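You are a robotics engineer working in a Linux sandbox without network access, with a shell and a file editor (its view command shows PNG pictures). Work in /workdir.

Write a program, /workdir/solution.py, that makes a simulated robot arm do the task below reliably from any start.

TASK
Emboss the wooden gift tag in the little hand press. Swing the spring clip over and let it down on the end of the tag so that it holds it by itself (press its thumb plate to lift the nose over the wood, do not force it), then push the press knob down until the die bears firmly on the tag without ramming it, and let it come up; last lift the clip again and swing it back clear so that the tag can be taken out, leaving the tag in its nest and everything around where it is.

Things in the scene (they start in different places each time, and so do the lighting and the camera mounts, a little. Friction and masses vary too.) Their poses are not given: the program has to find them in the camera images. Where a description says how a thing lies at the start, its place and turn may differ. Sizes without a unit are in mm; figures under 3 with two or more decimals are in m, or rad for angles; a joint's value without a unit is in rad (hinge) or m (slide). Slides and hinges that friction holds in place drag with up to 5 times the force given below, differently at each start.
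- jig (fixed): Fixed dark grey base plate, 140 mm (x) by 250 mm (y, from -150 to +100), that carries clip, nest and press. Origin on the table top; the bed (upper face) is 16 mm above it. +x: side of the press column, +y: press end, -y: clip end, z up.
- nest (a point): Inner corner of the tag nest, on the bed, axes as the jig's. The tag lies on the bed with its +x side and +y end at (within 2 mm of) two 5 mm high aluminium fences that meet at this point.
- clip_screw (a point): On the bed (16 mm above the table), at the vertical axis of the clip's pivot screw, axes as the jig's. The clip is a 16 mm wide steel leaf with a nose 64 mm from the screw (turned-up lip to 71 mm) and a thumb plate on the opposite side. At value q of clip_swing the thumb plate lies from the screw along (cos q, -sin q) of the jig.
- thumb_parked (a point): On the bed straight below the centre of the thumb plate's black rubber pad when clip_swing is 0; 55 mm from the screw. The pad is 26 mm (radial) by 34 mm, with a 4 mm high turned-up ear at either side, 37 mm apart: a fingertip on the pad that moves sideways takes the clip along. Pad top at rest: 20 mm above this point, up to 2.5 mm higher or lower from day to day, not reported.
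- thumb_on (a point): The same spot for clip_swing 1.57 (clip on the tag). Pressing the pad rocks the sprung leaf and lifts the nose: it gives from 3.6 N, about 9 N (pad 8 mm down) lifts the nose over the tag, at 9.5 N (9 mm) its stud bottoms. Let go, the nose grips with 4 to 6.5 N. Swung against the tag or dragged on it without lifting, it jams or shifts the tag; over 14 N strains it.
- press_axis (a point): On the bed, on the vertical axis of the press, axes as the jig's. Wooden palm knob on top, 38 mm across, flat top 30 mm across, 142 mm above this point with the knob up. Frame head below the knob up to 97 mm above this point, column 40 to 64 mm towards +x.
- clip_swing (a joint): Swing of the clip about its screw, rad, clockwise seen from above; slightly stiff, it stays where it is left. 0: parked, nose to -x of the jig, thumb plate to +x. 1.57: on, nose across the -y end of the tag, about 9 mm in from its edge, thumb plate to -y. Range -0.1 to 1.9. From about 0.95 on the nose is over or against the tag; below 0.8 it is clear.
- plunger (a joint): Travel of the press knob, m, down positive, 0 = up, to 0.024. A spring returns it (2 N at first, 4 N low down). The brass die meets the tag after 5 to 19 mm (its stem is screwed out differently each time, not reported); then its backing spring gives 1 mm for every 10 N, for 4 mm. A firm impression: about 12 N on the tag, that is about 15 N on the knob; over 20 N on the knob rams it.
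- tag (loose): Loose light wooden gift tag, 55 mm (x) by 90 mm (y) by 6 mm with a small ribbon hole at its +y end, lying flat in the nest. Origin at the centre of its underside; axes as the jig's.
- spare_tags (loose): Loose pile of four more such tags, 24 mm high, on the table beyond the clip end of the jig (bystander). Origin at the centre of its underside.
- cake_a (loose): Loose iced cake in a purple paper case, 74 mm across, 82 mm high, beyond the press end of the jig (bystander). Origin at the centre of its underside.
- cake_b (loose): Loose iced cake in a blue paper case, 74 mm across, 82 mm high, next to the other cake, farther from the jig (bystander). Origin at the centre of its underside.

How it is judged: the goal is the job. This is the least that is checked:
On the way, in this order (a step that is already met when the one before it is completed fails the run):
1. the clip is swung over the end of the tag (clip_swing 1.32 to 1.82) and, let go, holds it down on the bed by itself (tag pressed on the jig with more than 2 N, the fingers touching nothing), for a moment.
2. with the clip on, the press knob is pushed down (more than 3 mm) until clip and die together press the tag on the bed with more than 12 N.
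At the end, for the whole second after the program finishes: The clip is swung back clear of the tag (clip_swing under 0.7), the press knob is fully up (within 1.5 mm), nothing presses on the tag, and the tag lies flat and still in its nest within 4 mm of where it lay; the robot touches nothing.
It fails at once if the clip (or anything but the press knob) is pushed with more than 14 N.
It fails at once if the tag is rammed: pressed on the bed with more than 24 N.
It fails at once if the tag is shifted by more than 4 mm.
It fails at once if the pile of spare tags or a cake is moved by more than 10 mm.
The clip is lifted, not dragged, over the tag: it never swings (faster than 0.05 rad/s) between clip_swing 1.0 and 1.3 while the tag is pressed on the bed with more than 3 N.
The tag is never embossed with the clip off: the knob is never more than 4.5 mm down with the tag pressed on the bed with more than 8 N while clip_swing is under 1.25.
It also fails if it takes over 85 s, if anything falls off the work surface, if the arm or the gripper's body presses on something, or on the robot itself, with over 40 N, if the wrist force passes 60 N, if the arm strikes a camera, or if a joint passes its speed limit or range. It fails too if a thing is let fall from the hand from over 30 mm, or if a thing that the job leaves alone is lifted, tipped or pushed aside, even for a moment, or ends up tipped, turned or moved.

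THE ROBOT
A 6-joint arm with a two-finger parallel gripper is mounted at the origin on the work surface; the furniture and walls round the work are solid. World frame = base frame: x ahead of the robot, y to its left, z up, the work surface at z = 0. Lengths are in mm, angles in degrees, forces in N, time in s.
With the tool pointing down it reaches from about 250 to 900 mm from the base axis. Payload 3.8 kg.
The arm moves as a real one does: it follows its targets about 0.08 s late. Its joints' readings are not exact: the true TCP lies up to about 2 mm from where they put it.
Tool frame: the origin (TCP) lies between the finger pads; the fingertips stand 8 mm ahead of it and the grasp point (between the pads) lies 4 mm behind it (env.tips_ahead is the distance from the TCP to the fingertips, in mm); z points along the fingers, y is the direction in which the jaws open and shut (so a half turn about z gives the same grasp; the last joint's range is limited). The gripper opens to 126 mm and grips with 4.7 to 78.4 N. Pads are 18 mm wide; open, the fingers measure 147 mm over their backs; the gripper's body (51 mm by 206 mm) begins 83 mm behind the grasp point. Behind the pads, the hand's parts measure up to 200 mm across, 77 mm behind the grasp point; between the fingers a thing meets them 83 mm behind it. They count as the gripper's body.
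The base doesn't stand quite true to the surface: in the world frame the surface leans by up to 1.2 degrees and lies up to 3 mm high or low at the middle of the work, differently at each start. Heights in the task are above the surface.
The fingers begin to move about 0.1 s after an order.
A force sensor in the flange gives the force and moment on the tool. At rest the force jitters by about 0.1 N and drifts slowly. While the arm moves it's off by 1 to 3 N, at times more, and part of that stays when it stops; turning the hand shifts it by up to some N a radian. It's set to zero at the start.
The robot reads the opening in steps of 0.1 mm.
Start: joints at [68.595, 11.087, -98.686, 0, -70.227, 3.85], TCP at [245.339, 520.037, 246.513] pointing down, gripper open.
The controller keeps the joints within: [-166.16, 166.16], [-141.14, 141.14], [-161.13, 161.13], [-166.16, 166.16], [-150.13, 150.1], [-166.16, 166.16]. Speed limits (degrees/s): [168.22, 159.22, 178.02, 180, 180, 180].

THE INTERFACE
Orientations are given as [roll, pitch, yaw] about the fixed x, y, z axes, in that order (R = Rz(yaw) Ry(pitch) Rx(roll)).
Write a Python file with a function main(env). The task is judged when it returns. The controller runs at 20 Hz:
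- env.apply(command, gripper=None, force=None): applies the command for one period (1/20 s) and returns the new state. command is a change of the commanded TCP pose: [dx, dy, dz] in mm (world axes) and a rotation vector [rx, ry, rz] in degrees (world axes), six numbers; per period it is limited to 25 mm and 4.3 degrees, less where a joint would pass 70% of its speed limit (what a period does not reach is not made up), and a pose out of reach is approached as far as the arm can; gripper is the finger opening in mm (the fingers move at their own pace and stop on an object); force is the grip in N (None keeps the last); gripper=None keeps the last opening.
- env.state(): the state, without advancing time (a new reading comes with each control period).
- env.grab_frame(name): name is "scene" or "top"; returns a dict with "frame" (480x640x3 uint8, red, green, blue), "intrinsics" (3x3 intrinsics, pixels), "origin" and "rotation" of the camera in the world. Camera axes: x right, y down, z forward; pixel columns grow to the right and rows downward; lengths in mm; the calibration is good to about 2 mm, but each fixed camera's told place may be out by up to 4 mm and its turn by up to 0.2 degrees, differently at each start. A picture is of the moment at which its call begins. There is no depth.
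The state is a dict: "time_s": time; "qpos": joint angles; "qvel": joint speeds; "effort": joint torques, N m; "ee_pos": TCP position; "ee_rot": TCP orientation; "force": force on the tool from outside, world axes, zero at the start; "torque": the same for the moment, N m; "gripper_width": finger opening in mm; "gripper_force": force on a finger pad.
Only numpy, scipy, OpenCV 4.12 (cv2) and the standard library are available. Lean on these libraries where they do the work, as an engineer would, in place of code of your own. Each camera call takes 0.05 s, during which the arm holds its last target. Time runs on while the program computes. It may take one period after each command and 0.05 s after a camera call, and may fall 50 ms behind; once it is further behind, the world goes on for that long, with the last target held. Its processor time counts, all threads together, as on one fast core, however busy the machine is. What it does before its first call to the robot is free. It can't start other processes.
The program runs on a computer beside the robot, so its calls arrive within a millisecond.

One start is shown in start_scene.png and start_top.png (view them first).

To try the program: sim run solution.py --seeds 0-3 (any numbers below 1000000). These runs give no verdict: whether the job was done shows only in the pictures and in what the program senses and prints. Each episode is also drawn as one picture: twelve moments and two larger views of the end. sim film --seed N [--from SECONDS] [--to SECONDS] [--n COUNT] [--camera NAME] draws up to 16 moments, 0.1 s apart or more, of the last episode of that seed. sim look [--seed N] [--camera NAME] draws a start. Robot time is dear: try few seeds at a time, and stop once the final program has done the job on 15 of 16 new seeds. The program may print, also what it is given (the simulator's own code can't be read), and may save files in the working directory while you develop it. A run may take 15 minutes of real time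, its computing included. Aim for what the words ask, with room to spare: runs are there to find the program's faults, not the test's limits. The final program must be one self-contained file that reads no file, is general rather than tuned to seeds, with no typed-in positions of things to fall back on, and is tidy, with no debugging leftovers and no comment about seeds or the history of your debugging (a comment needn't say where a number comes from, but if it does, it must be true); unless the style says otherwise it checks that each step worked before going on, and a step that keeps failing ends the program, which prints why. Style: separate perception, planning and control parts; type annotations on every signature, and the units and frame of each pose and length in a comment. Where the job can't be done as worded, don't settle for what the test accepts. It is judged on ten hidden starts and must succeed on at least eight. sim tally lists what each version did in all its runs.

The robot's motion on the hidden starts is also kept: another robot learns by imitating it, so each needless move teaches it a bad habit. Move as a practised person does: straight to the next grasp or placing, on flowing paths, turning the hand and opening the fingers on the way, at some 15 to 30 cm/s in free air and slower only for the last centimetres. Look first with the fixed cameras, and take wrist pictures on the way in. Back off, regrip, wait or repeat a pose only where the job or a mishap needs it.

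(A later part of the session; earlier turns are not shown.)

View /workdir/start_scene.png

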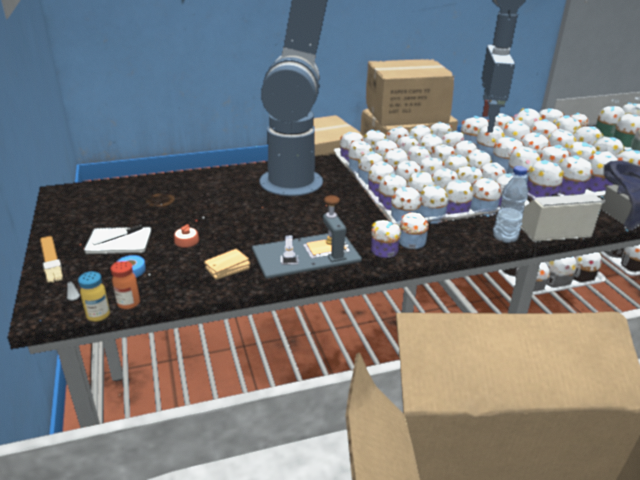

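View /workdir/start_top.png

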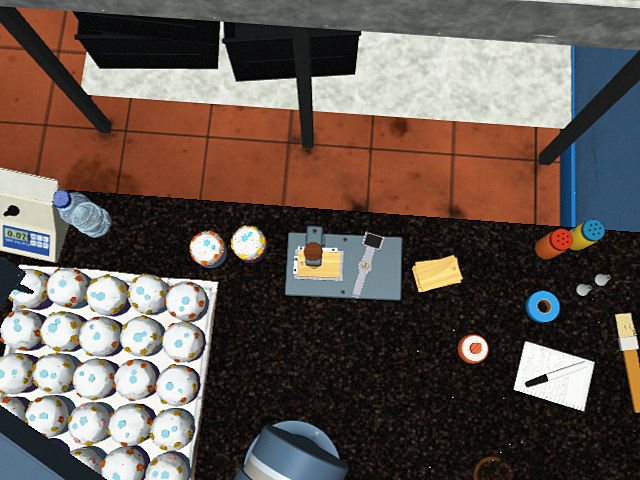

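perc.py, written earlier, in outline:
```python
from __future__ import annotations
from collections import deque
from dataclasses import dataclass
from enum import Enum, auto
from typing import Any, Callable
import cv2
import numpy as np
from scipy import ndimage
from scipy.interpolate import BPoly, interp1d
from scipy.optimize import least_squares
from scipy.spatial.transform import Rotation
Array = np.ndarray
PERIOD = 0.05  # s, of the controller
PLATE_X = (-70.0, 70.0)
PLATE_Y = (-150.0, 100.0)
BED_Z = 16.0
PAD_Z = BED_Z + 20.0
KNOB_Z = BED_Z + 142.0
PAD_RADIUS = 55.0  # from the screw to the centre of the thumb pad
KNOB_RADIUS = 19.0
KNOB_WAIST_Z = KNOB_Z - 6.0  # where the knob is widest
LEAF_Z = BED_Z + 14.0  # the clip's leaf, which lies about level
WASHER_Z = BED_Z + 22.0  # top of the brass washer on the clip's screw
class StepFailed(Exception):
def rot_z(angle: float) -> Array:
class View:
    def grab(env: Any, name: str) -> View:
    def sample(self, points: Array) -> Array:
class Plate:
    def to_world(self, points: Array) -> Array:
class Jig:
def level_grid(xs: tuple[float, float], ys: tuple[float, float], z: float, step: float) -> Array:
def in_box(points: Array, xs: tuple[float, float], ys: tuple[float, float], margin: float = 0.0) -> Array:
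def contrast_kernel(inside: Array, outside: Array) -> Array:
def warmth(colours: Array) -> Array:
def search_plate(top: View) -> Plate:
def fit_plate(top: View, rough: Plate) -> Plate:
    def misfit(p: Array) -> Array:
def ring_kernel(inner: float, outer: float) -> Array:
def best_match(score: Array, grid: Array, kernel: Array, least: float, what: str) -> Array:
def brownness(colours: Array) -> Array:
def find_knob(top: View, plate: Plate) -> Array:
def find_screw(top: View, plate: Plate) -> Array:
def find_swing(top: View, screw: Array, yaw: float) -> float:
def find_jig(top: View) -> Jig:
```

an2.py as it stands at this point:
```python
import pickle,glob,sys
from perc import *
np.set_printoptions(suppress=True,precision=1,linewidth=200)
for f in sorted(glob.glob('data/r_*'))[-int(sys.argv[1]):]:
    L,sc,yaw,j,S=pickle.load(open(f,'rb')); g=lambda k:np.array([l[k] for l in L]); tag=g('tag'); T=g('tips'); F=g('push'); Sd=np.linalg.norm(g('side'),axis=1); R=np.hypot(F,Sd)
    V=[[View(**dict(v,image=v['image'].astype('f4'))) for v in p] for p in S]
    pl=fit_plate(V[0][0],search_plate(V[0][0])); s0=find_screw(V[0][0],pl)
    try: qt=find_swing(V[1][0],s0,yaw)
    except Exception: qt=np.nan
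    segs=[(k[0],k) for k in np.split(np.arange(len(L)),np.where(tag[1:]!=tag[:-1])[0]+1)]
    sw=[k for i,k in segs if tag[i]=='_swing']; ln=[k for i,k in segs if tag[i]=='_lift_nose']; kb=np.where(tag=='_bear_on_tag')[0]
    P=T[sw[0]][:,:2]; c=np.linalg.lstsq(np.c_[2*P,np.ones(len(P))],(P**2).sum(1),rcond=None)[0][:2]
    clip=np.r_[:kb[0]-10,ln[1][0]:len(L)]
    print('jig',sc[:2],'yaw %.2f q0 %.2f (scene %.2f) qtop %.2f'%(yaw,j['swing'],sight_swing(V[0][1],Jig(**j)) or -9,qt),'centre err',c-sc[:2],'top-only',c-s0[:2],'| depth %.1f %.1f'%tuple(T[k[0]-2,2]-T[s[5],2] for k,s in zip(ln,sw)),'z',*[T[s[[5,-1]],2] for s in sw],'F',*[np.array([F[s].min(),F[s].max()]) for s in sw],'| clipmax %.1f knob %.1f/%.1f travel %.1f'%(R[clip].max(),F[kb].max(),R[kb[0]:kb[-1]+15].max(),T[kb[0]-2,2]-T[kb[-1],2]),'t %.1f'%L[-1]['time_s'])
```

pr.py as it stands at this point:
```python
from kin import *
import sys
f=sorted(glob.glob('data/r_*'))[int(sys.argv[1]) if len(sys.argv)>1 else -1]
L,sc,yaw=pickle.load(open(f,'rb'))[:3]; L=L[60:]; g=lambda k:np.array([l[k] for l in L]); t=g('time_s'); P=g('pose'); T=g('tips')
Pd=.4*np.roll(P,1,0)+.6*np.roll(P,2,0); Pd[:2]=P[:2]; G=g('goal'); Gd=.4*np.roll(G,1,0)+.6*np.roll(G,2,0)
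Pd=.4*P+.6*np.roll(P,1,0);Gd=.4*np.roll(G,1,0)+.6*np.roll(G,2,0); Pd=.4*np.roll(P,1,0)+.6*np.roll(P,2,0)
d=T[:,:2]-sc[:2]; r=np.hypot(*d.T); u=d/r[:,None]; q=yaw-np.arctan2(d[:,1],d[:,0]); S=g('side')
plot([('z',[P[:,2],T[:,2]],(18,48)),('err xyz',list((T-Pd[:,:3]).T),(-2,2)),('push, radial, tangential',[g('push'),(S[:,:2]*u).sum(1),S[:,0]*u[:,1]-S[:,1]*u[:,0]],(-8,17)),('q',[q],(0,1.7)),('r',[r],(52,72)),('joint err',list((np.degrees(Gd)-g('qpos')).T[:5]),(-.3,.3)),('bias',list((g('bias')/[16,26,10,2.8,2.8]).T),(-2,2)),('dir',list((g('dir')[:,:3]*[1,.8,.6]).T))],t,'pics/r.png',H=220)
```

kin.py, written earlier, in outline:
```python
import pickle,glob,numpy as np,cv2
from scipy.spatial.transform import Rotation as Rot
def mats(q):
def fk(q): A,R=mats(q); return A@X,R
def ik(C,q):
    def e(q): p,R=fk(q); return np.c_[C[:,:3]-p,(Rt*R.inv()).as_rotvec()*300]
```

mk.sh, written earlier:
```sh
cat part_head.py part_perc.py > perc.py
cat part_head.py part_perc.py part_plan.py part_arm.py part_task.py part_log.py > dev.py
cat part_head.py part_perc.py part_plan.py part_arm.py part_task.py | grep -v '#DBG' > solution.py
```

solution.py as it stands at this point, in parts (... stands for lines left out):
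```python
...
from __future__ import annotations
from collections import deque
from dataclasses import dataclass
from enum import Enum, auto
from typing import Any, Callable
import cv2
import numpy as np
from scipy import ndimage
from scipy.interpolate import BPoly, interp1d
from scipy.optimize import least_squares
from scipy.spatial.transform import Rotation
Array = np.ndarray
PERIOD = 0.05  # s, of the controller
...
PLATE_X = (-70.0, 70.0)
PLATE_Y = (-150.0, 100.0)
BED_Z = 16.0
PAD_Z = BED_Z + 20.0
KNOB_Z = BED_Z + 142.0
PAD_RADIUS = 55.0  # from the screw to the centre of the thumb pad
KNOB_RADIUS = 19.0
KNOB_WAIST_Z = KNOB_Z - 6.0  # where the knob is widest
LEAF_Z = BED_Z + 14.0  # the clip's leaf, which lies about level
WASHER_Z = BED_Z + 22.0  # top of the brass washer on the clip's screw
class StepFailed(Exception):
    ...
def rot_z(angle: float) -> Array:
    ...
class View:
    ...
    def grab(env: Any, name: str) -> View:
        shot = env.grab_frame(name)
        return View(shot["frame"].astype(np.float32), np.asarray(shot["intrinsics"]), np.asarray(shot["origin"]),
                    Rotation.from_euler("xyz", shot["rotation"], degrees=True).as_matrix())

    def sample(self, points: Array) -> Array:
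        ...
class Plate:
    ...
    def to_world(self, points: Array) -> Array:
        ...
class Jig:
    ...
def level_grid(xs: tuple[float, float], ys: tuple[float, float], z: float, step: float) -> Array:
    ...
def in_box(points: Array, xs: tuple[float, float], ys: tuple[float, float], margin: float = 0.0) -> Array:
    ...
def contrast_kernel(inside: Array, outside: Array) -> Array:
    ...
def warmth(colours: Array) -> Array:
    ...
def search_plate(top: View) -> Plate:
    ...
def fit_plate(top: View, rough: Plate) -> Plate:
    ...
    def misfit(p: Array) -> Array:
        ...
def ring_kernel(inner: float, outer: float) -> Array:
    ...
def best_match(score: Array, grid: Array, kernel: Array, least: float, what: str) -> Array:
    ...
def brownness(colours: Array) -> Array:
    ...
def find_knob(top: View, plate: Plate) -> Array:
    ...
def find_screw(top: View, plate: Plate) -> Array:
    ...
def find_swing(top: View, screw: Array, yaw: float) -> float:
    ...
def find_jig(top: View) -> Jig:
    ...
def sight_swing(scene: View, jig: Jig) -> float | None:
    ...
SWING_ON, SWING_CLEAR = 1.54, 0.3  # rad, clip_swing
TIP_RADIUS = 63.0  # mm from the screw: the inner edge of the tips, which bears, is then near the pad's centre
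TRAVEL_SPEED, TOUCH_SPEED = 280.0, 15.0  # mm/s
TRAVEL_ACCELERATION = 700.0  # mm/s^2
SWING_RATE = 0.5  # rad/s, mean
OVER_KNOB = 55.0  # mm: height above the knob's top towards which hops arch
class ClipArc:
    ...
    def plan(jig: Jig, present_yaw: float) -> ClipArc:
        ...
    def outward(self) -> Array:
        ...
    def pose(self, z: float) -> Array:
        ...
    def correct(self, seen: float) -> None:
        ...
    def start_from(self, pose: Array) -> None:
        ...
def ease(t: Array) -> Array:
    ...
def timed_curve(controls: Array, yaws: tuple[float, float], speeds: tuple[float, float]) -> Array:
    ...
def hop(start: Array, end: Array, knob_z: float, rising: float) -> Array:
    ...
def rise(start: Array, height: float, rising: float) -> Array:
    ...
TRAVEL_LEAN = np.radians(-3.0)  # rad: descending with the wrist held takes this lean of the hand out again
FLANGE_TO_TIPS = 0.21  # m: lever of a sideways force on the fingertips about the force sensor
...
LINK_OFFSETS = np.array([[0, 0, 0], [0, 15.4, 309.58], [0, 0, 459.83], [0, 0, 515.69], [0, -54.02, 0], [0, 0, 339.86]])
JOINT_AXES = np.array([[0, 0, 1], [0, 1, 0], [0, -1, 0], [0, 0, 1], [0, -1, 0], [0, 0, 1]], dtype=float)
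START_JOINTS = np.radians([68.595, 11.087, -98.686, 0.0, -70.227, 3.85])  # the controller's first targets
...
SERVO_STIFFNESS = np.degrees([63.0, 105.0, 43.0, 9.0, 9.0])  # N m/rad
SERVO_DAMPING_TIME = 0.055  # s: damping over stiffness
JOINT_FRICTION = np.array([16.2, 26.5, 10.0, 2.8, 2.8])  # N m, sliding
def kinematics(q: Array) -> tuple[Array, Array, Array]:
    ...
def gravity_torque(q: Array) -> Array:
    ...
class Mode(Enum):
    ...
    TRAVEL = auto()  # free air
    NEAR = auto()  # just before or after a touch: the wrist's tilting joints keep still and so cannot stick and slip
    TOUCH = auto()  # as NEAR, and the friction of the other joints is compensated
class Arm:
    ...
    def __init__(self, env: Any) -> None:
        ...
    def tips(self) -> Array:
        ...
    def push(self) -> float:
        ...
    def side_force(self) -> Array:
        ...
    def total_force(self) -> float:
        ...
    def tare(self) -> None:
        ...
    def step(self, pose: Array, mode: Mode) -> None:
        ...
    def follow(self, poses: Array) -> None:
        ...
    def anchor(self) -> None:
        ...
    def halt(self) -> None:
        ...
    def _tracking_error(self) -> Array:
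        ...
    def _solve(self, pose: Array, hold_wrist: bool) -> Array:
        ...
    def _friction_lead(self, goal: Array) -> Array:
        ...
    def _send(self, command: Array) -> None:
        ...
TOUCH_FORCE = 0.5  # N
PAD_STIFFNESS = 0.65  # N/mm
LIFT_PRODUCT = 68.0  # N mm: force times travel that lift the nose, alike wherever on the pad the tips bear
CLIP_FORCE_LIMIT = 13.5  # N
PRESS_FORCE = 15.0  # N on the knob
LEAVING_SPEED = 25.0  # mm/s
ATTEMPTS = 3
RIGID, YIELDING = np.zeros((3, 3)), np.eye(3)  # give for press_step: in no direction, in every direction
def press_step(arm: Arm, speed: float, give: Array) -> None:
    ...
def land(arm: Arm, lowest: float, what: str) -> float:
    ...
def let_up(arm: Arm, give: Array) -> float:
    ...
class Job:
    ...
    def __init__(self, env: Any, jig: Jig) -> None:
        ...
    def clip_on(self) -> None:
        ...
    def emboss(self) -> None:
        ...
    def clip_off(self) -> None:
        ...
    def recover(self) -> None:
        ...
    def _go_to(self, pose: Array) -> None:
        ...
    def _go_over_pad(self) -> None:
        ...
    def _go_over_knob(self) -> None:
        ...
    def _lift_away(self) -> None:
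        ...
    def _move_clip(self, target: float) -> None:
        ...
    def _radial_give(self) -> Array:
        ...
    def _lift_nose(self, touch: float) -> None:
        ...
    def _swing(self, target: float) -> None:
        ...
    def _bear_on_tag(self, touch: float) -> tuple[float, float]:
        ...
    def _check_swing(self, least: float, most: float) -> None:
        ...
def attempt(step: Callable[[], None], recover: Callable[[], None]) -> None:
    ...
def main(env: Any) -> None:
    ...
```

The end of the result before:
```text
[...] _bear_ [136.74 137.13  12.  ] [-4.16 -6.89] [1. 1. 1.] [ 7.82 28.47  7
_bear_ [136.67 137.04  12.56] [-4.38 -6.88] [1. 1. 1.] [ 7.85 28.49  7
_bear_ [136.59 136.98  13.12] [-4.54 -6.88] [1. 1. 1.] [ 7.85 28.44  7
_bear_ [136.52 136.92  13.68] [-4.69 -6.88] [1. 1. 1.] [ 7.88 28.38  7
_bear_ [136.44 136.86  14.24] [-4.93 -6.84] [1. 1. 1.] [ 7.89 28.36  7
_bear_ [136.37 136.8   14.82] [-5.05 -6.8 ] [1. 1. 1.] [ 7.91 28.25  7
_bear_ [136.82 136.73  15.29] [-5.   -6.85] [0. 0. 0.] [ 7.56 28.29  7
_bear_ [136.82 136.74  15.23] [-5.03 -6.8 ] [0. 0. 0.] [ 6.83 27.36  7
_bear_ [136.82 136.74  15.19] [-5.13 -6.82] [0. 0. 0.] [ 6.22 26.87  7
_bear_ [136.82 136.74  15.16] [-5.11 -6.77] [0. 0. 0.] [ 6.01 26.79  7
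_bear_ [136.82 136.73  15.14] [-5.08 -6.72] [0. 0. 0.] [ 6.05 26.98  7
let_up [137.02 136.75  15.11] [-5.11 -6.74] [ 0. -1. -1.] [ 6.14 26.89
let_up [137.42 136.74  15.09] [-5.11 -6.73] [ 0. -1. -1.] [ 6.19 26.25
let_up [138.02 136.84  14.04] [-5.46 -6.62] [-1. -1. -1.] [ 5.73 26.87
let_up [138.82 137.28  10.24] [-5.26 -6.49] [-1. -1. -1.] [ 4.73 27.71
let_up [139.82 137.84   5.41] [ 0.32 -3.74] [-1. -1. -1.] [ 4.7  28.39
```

```bash
cd /workdir; cat > st.py <<'E'
import pickle,glob
from perc import *
V={}
for f in sorted(glob.glob('data/g_*')):
    c=pickle.load(open(f,'rb'))['top'][0]; V[round(c['origin'][0],2)]=View(c['frame'].astype('f4'),c['intrinsics'],c['origin'],Rotation.from_euler('xyz',c['rotation'],degrees=True).as_matrix())
for f in sorted(glob.glob('data/r_*'))[5:]:
    v=pickle.load(open(f,'rb'))[4][0][0]; V[round(v['origin'][0],2)]=View(**dict(v,image=v['image'].astype('f4')))
print(len(V))
for g,h,tint in[(.5,0,1),(.7,0,1),(1.3,0,1),(1.6,0,1),(.85,25,1),(.75,45,1),(1,0,[1.12,1,.85]),(1,0,[.88,1,1.12])]:
    bad=[];e=0
    for v in V.values():
        j=find_jig(v)
        try:
            k=find_jig(View((v.image*g*np.array(tint)+h).clip(0,255).astype('f4'),v.intrinsics,v.origin,v.rotation)); e=max(e,np.abs(k.screw-j.screw).max(),np.abs(k.knob-j.knob).max(),abs(k.swing+j.yaw-j.swing-k.yaw)*55)
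        except StepFailed as x: bad.append(str(x)[:22])
    print(g,h,tint,round(e,1),len(bad),set(bad))
E
python3 st.py
```

```text
14
0.5 0 1 0.5 4 {"the clip's screw is no", "the jig's base plate i", 'the edges seen do not '}
0.7 0 1 0.5 0 set()
1.3 0 1 0.6 0 set()
1.6 0 1 0.7 0 set()
0.85 25 1 0.2 1 {"the jig's base plate i"}
0.75 45 1 0 14 {"the jig's base plate i"}
1 0 [1.12, 1, 0.85] 0.6 0 set()
1 0 [0.88, 1, 1.12] 0.6 0 set()
```

```bash
cd /workdir; python3 - <<'E'
s=open('part_perc.py').read()
s=s.replace('''        shot = env.grab_frame(name)
        return View(shot["frame"].astype(np.float32), np.asarray(shot["intrinsics"]), np.asarray(shot["origin"]),
''','''        """Take a picture and stretch its contrast, which evens out lighting and haze."""
        shot = env.grab_frame(name)
        dark, bright = np.percentile(shot["frame"][::4, ::4], [2, 98])
        image = ((shot["frame"] - dark) * 240.0 / (bright - dark)).clip(0.0).astype(np.float32)
        return View(image, np.asarray(shot["intrinsics"]), np.asarray(shot["origin"]),
''')
open('part_perc.py','w').write(s)
s=open('st.py').read()
s=s.replace("print(len(V))","""class E:
    def __init__(s,im,v): s.d=dict(frame=im.clip(0,255).astype('u1'),intrinsics=v.intrinsics,origin=v.origin,rotation=Rotation.from_matrix(v.rotation).as_euler('xyz',degrees=True))
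    def grab_frame(s,n): return s.d
for f in sorted(glob.glob('data/r_*'))[10:]:
    S=pickle.load(open(f,'rb'))[4]; G=lambda v:View.grab(E(v['image'],View(**v)),''); J=find_jig(G(S[0][0])); print(np.round([find_swing(G(S[1][0]),J.screw,J.yaw),sight_swing(G(S[1][1]),J),sight_swing(G(S[2][1]),J)],2),end='')
print()""").replace("in[(.5","in[(1,0,1),(.5").replace("View((v.image*g*np.array(tint)+h).clip(0,255).astype('f4'),v.intrinsics,v.origin,v.rotation)","View.grab(E(v.image*g*np.array(tint)+h,v),'')")
open('st.py','w').write(s)
E
sh mk.sh; python3 st.py; awk 'length>120' solution.py; grep -n -i -e seed -e dbg -e pickle solution.py
```

```text
[1.61 1.62 0.26][1.65 1.6  0.26][1.64 1.68 0.32][1.57 1.6  0.28][1.69 1.7  0.32][1.59 1.6  0.28][1.59 1.6  0.26][1.62 1.58 0.28][1.56 1.48 0.24][1.64 1.68 0.28][1.59 1.6  0.26][1.56 1.5  0.24][1.59 1.6  0.26][1.62 1.58 0.28][1.53 1.56 0.26]
1 0 1 0.6 0 set()
0.5 0 1 0.6 0 set()
0.7 0 1 0.0 0 set()
1.3 0 1 0.6 0 set()
1.6 0 1 0.7 0 set()
0.85 25 1 0.5 0 set()
0.75 45 1 0.0 0 set()
1 0 [1.12, 1, 0.85] 0.5 0 set()
1 0 [0.88, 1, 1.12] 0.6 0 set()
```

```bash
cd /workdir; sim run solution.py --seeds 100-103 | grep -v -e printed; sim run solution.py --seeds 104-107 | grep -v -e printed
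```

```text
seed 100: ran (24.13 s, 0.08 s of it while the program computed)
  peaks (forces smoothed over 0.04 s; joint_speed as a share of its limit): {'wrist_N': 15.92, 'joint_speed': 0.23}
    Clip swung with 8.3 N on its pad, 10.9 N at most in all.
    The clip stands at 1.52 rad.
    Knob pushed 18.9 mm down with 14.8 N, 16.1 N at most in all.
    Clip swung with 8.3 N on its pad, 8.9 N at most in all.
    The clip stands at 0.38 rad.
    The tag is embossed and the clip is clear.
seed 101: ran (22.23 s, 0.08 s of it while the program computed)
  peaks (forces smoothed over 0.04 s; joint_speed as a share of its limit): {'wrist_N': 15.47, 'joint_speed': 0.23}
    Clip swung with 8.2 N on its pad, 9.4 N at most in all.
    The clip stands at 1.62 rad.
    Knob pushed 12.2 mm down with 15.0 N, 15.7 N at most in all.
    Clip swung with 8.2 N on its pad, 8.6 N at most in all.
    The clip stands at 0.28 rad.
    The tag is embossed and the clip is clear.
seed 102: ran (20.88 s, 0.08 s of it while the program computed)
  peaks (forces smoothed over 0.04 s; joint_speed as a share of its limit): {'wrist_N': 16.04, 'joint_speed': 0.25}
    Clip swung with 7.8 N on its pad, 9.9 N at most in all.
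    The clip stands at 1.58 rad.
    Knob pushed 6.5 mm down with 14.9 N, 16.2 N at most in all.
    Clip swung with 7.8 N on its pad, 8.3 N at most in all.
    The clip stands at 0.28 rad.
    The tag is embossed and the clip is clear.
seed 103: ran (24.83 s, 0.08 s of it while the program computed)
  peaks (forces smoothed over 0.04 s; joint_speed as a share of its limit): {'wrist_N': 15.53, 'joint_speed': 0.28}
    Clip swung with 8.4 N on its pad, 13.3 N at most in all.
    The clip stands at 1.64 rad.
    Knob pushed 15.6 mm down with 15.0 N, 15.7 N at most in all.
    Clip swung with 8.4 N on its pad, 11.2 N at most in all.
    The clip stands at 0.24 rad.
    The tag is embossed and the clip is clear.
seed 100 drawn, picture: /workdir/pics/film_44_100.png
seed 101 drawn, picture: /workdir/pics/film_44_101.png
seed 102 drawn, picture: /workdir/pics/film_44_102.png
seed 103 drawn, picture: /workdir/pics/film_44_103.png
4 run
seed 104: ran (21.2 s, 0.05 s of it while the program computed)
  peaks (forces smoothed over 0.04 s; joint_speed as a share of its limit): {'wrist_N': 16.06, 'joint_speed': 0.24}
    Clip swung with 8.9 N on its pad, 10.1 N at most in all.
    The clip stands at 1.64 rad.
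    Knob pushed 9.6 mm down with 14.8 N, 16.2 N at most in all.
    Clip swung with 8.9 N on its pad, 9.5 N at most in all.
    The clip stands at 0.30 rad.
    The tag is embossed and the clip is clear.
seed 105: ran (21.27 s, 0.07 s of it while the program computed)
  peaks (forces smoothed over 0.04 s; joint_speed as a share of its limit): {'wrist_N': 15.98, 'joint_speed': 0.25}
    Clip swung with 8.0 N on its pad, 10.5 N at most in all.
    The clip stands at 1.64 rad.
    Knob pushed 10.5 mm down with 14.8 N, 16.0 N at most in all.
    Clip swung with 8.0 N on its pad, 8.5 N at most in all.
    The clip stands at 0.28 rad.
    The tag is embossed and the clip is clear.
seed 106: ran (20.82 s, 0.07 s of it while the program computed)
  peaks (forces smoothed over 0.04 s; joint_speed as a share of its limit): {'wrist_N': 15.58, 'joint_speed': 0.23}
    Clip swung with 8.3 N on its pad, 9.5 N at most in all.
    The clip stands at 1.50 rad.
    Knob pushed 6.6 mm down with 14.7 N, 15.8 N at most in all.
    Clip swung with 8.3 N on its pad, 9.2 N at most in all.
    The clip stands at 0.38 rad.
    The tag is embossed and the clip is clear.
seed 107: ran (22.83 s, 0.08 s of it while the program computed)
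  peaks (forces smoothed over 0.04 s; joint_speed as a share of its limit): {'wrist_N': 15.98, 'joint_speed': 0.26}
    Clip swung with 8.7 N on its pad, 10.9 N at most in all.
    The clip stands at 1.58 rad.
    Knob pushed 13.6 mm down with 14.9 N, 16.2 N at most in all.
    Clip swung with 8.7 N on its pad, 9.3 N at most in all.
    The clip stands at 0.24 rad.
    The tag is embossed and the clip is clear.
seed 104 drawn, picture: /workdir/pics/film_48_104.png
seed 105 drawn, picture: /workdir/pics/film_48_105.png
seed 106 drawn, picture: /workdir/pics/film_48_106.png
seed 107 drawn, picture: /workdir/pics/film_48_107.png
4 run
```

```bash
cd /workdir; sim run dev.py --seeds 103 | grep Clip; python3 an2.py 1; python3 pr.py; python3 - <<'E'
from kin import *
np.set_printoptions(precision=2)
L,sc,yaw=pickle.load(open(sorted(glob.glob('data/r_*'))[-1],'rb'))[:3]
k=[i for i,l in enumerate(L) if l['tag']=='_swing'][0]
for l in L[k-3:k+32]:
    d=l['tips'][:2]-sc[:2]; u=d/np.hypot(*d); S=l['side']; print(np.array([l['pose'][2],l['tips'][2],l['push'],S[:2]@u,S[0]*u[1]-S[1]*u[0],yaw-np.arctan2(d[1],d[0])]),l['dir'][:3],(np.degrees(l['goal'])-l['qpos'])[:3],(np.degrees(l['goal']-L[L.index(l)-1]['goal']))[:3] if 0 else '',l['effort'][:3])
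E
```

View /workdir/pics/r.png

```text
    Clip swung with 8.3 N on its pad, 13.4 N at most in all.
    Clip swung with 8.3 N on its pad, 11.2 N at most in all.
jig [ 469.7 -251.6] yaw 0.03 q0 0.03 (scene -0.06) qtop 1.66 centre err [-2.9 -9.4] top-only [-2.9 -9.4] | depth 8.3 5.0 z [25.6 23.9] [23.2 23.1] F [7.3 8.7] [7.7 9. ] | clipmax 13.4 knob 15.2/15.8 travel 15.9 t 23.6
[25.7  26.32  7.74  1.04 -2.83  0.04] [0. 1. 1.] [-0.    0.05 -0.02]  [  0.71 -12.93  25.08]
[25.55 26.18  7.84  1.11 -2.81  0.04] [0. 1. 1.] [-0.    0.05 -0.02]  [  0.53 -12.17  25.08]
[25.4  26.06  7.92  1.17 -2.85  0.04] [0. 1. 1.] [-0.    0.06 -0.01]  [  0.38 -11.56  25.07]
[25.36 25.93  8.    1.19 -2.84  0.04] [0. 1. 1.] [-0.01  0.05 -0.01]  [ -0.04 -11.73  25.01]
[25.33 25.82  8.06  1.1  -2.85  0.04] [-1.  1.  1.] [-0.03  0.04 -0.  ]  [ -7.2  -11.82  25.09]
[25.31 25.73  8.08  0.77 -2.88  0.04] [-1.  1.  1.] [-0.06  0.05  0.01]  [-17.98 -11.48  25.36]
[25.29 25.63  8.09  0.32 -2.95  0.04] [-1.  1.  1.] [-0.11  0.05  0.03]  [-21.89 -11.31  25.73]
[25.27 25.57  8.27  1.46 -3.82  0.04] [-1.  1.  1.] [-0.14  0.05  0.04]  [-20.99 -11.23  25.82]
[25.26 25.57  8.34  2.07 -3.94  0.05] [-1.  1.  1.] [-0.16  0.06  0.05]  [-20.77 -11.    25.26]
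[25.26 25.6   8.33  2.15 -4.    0.06] [-1.  1.  1.] [-0.18  0.06  0.05]  [-20.78 -10.84  24.77]
[25.26 25.65  8.35  2.58 -4.14  0.08] [-1.  1.  1.] [-0.2   0.07  0.04]  [-20.94 -10.79  24.41]
[25.26 25.7   8.42  3.44 -4.35  0.09] [-1.  1.  1.] [-0.22  0.07  0.04]  [-21.26 -10.71  23.97]
[25.27 25.74  8.5   4.3  -4.51  0.11] [-1.  1.  1.] [-0.23  0.07  0.04]  [-21.62 -10.56  23.42]
[25.28 25.78  8.56  5.05 -4.58  0.13] [-1.  1.  1.] [-0.25  0.08  0.04]  [-21.92 -10.42  22.81]
[25.3  25.86  8.61  5.8  -4.75  0.15] [-1.  1.  1.] [-0.27  0.08  0.04]  [-22.15 -10.35  22.24]
[25.32 25.92  8.65  6.46 -4.91  0.17] [-1.  1.  1.] [-0.29  0.08  0.04]  [-22.39 -10.24  21.71]
[25.34 26.    8.68  7.05 -4.94  0.2 ] [-1.  1.  1.] [-0.3   0.08  0.03]  [-22.59 -10.14  21.21]
[25.37 26.06  8.7   7.63 -5.17  0.22] [-1.  1.  1.] [-0.32  0.09  0.03]  [-22.71 -10.06  20.75]
[25.4  26.13  8.7   8.09 -5.25  0.25] [-1.  1.  1.] [-0.34  0.09  0.03]  [-22.81  -9.99  20.36]
[25.42 26.19  8.69  8.32 -5.26  0.27] [-1.  1.  1.] [-0.35  0.09  0.02]  [-22.82  -9.94  20.02]
[25.45 26.25  8.67  8.5  -5.32  0.3 ] [-1.  1.  1.] [-0.36  0.09  0.02]  [-22.81  -9.94  19.75]
[25.48 26.3   8.65  8.62 -5.36  0.33] [-1.  1.  1.] [-0.37  0.09  0.01]  [-22.76  -9.97  19.57]
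[25.5  26.34  8.63  8.61 -5.46  0.36] [-1.  1.  1.] [-0.39  0.09  0.01]  [-22.67 -10.05  19.46]
[25.52 26.35  8.59  8.42 -5.32  0.4 ] [-1.  1.  1.] [-0.4   0.08  0.01]  [-22.57 -10.16  19.43]
[25.54 26.35  8.55  8.09 -5.41  0.43] [-1.  1.  1.] [-0.41  0.08  0.01]  [-22.43 -10.32  19.5 ]
[25.56 26.34  8.51  7.65 -5.39  0.46] [-1.  1.  1.] [-0.42  0.08  0.  ]  [-22.26 -10.54  19.66]
[25.57 26.31  8.45  6.99 -5.2   0.5 ] [-1.  1.  1.] [-0.43  0.07 -0.  ]  [-22.06 -10.8   19.92]
[25.58 26.27  8.38  6.28 -5.18  0.53] [-1.  1.  1.] [-0.44  0.06 -0.  ]  [-21.89 -11.09  20.27]
[25.58 26.21  8.32  5.49 -5.11  0.57] [-1.  1.  1.] [-0.44  0.06 -0.01]  [-21.74 -11.38  20.72]
[25.58 26.09  8.22  4.01 -4.82  0.61] [-1.  1.  1.] [-0.45  0.05 -0.01]  [-21.51 -11.9   21.66]
[25.57 25.99  8.14  2.91 -4.63  0.64] [-1.  1.  1.] [-0.45  0.03 -0.01]  [-21.33 -12.25  22.09]
[25.55 25.87  8.08  1.8  -4.56  0.68] [-1.  1.  1.] [-0.45  0.02 -0.01]  [-21.12 -12.71  22.85]
[25.53 25.75  7.99  0.5  -4.33  0.72] [-1.  1. -1.] [-0.46  0.01 -0.02]  [-21.03 -13.12  18.49]
[25.5  25.68  7.76 -1.62 -3.95  0.76] [-1.  1. -1.] [-0.46 -0.01 -0.04]  [-20.96 -13.62   9.96]
[25.46 25.64  7.5  -3.51 -3.41  0.8 ] [-1. -1. -1.] [-0.46 -0.02 -0.07]  [-20.9  -31.08   5.05]
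```

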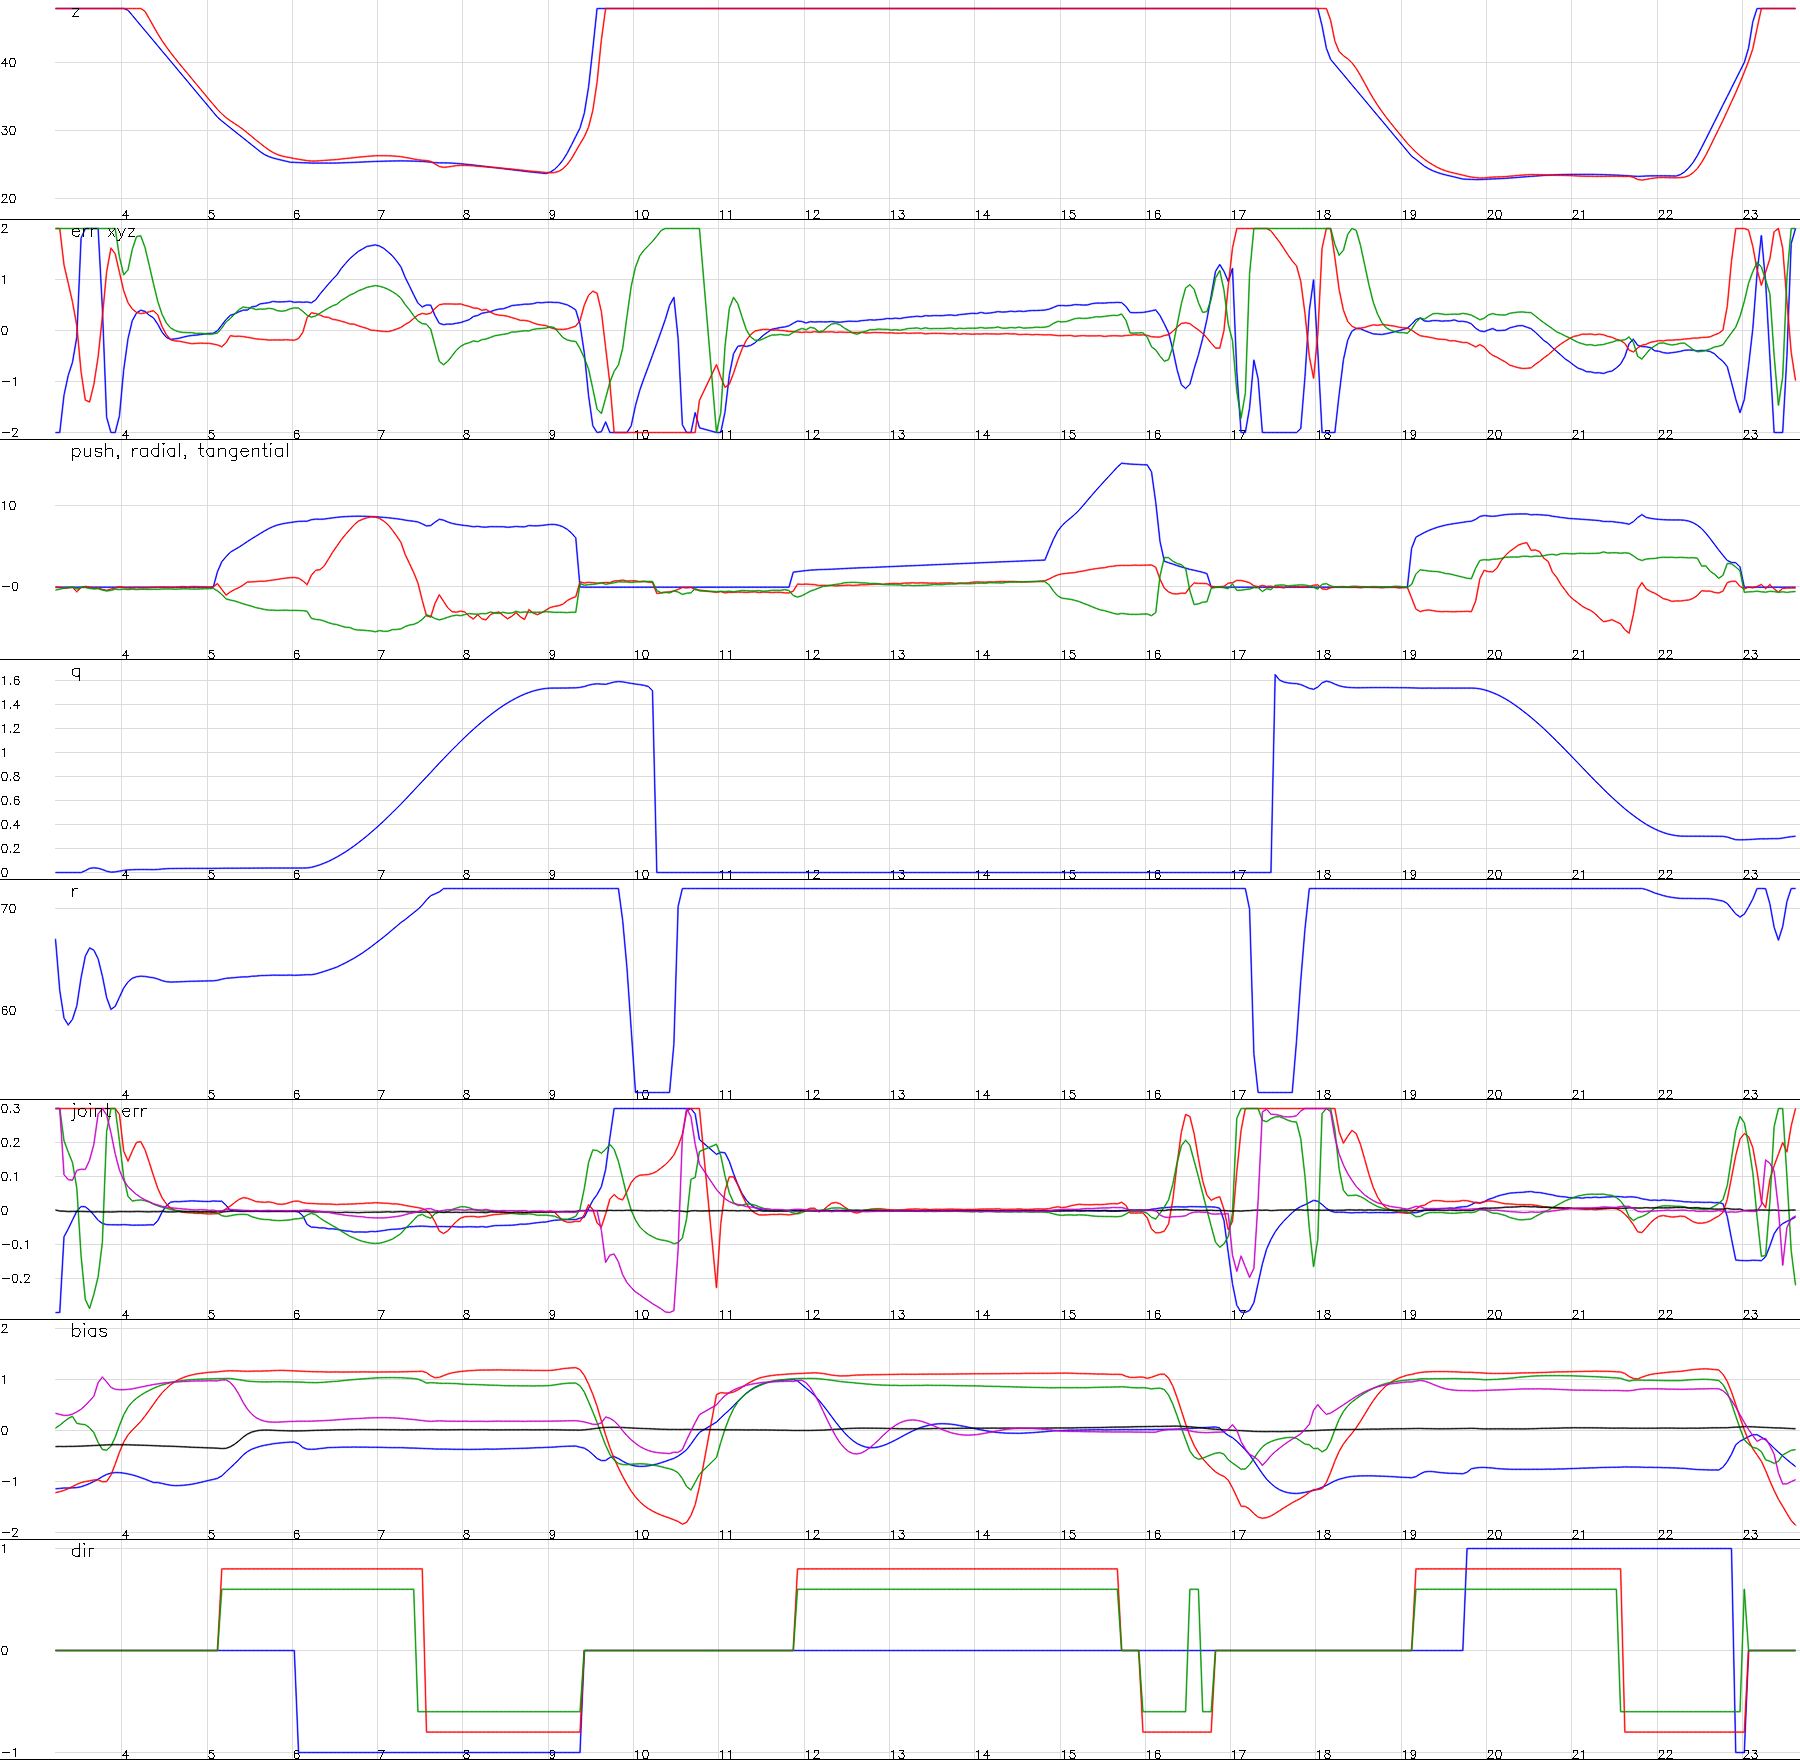

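```bash
cd /workdir; cat > fu.py <<'E'
import pickle,glob
from perc import *
import exp5
np.set_printoptions(suppress=True,precision=1)
O={}
for f in sorted(glob.glob('data/r_*'))[5:]:
    L,sc,yaw,j,S=pickle.load(open(f,'rb')); top,scene=[View(**dict(v,image=v['image'].astype('f4'))) for v in S[0]]
    J=find_jig(top); k=J.knob-[0,0,6]; s=exp5.sight_knob(scene,k); d=k-scene.origin; a=np.cross(d,[0,0,1]); a/=np.linalg.norm(a)
    tag=np.array([l['tag'] in('_swing','swing') for l in L]); i=np.argmax(tag); n=np.argmin(tag[i:]); P=np.array([l['tips'][:2] for l in L[i:i+n]]); c=np.linalg.lstsq(np.c_[2*P,np.ones(len(P))],(P**2).sum(1),rcond=None)[0][:2]
    e=c-J.screw[:2]; O[round(top.origin[0],2)]=[*e,e@a[:2],(s-k)@a,(s-k)[2]]
O=np.array(list(O.values())); print(O); print(np.polyfit(O[:,3],O[:,2],1),np.corrcoef(O[:,2],O[:,3])[0,1].round(2),O[:,2].std(),(O[:,2]-.5*O[:,3]).std())
E
python3 fu.py
```

```text
[[ 4.3 -4.3 -2.5 -4.6  5.5]
 [ 2.3  1.2  1.7  1.6 -3.4]
 [ 2.2 -0.6  0.3 -1.4  3.3]
 [-0.9 -1.5 -1.7  1.3 12.3]
 [-0.8 -2.1 -2.2  1.1  1.1]
 [ 1.1 -2.7 -2.3  2.9  3.8]
 [ 8.2 -3.6 -1.3  0.4 -0.1]
 [ 2.4 -3.3 -2.  -2.7 -2.4]
 [-4.8 -2.1 -3.7 -3.2  4.5]
 [ 2.8 -5.7 -4.3 -5.1 -0.5]
 [ 2.1 -2.6 -1.5 -3.4  0.3]
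 [-2.9 -9.4 -9.8 -9.2 -3.6]]
[ 0.6 -1.3] 0.76 2.686220649011653 1.7821095840247425
```

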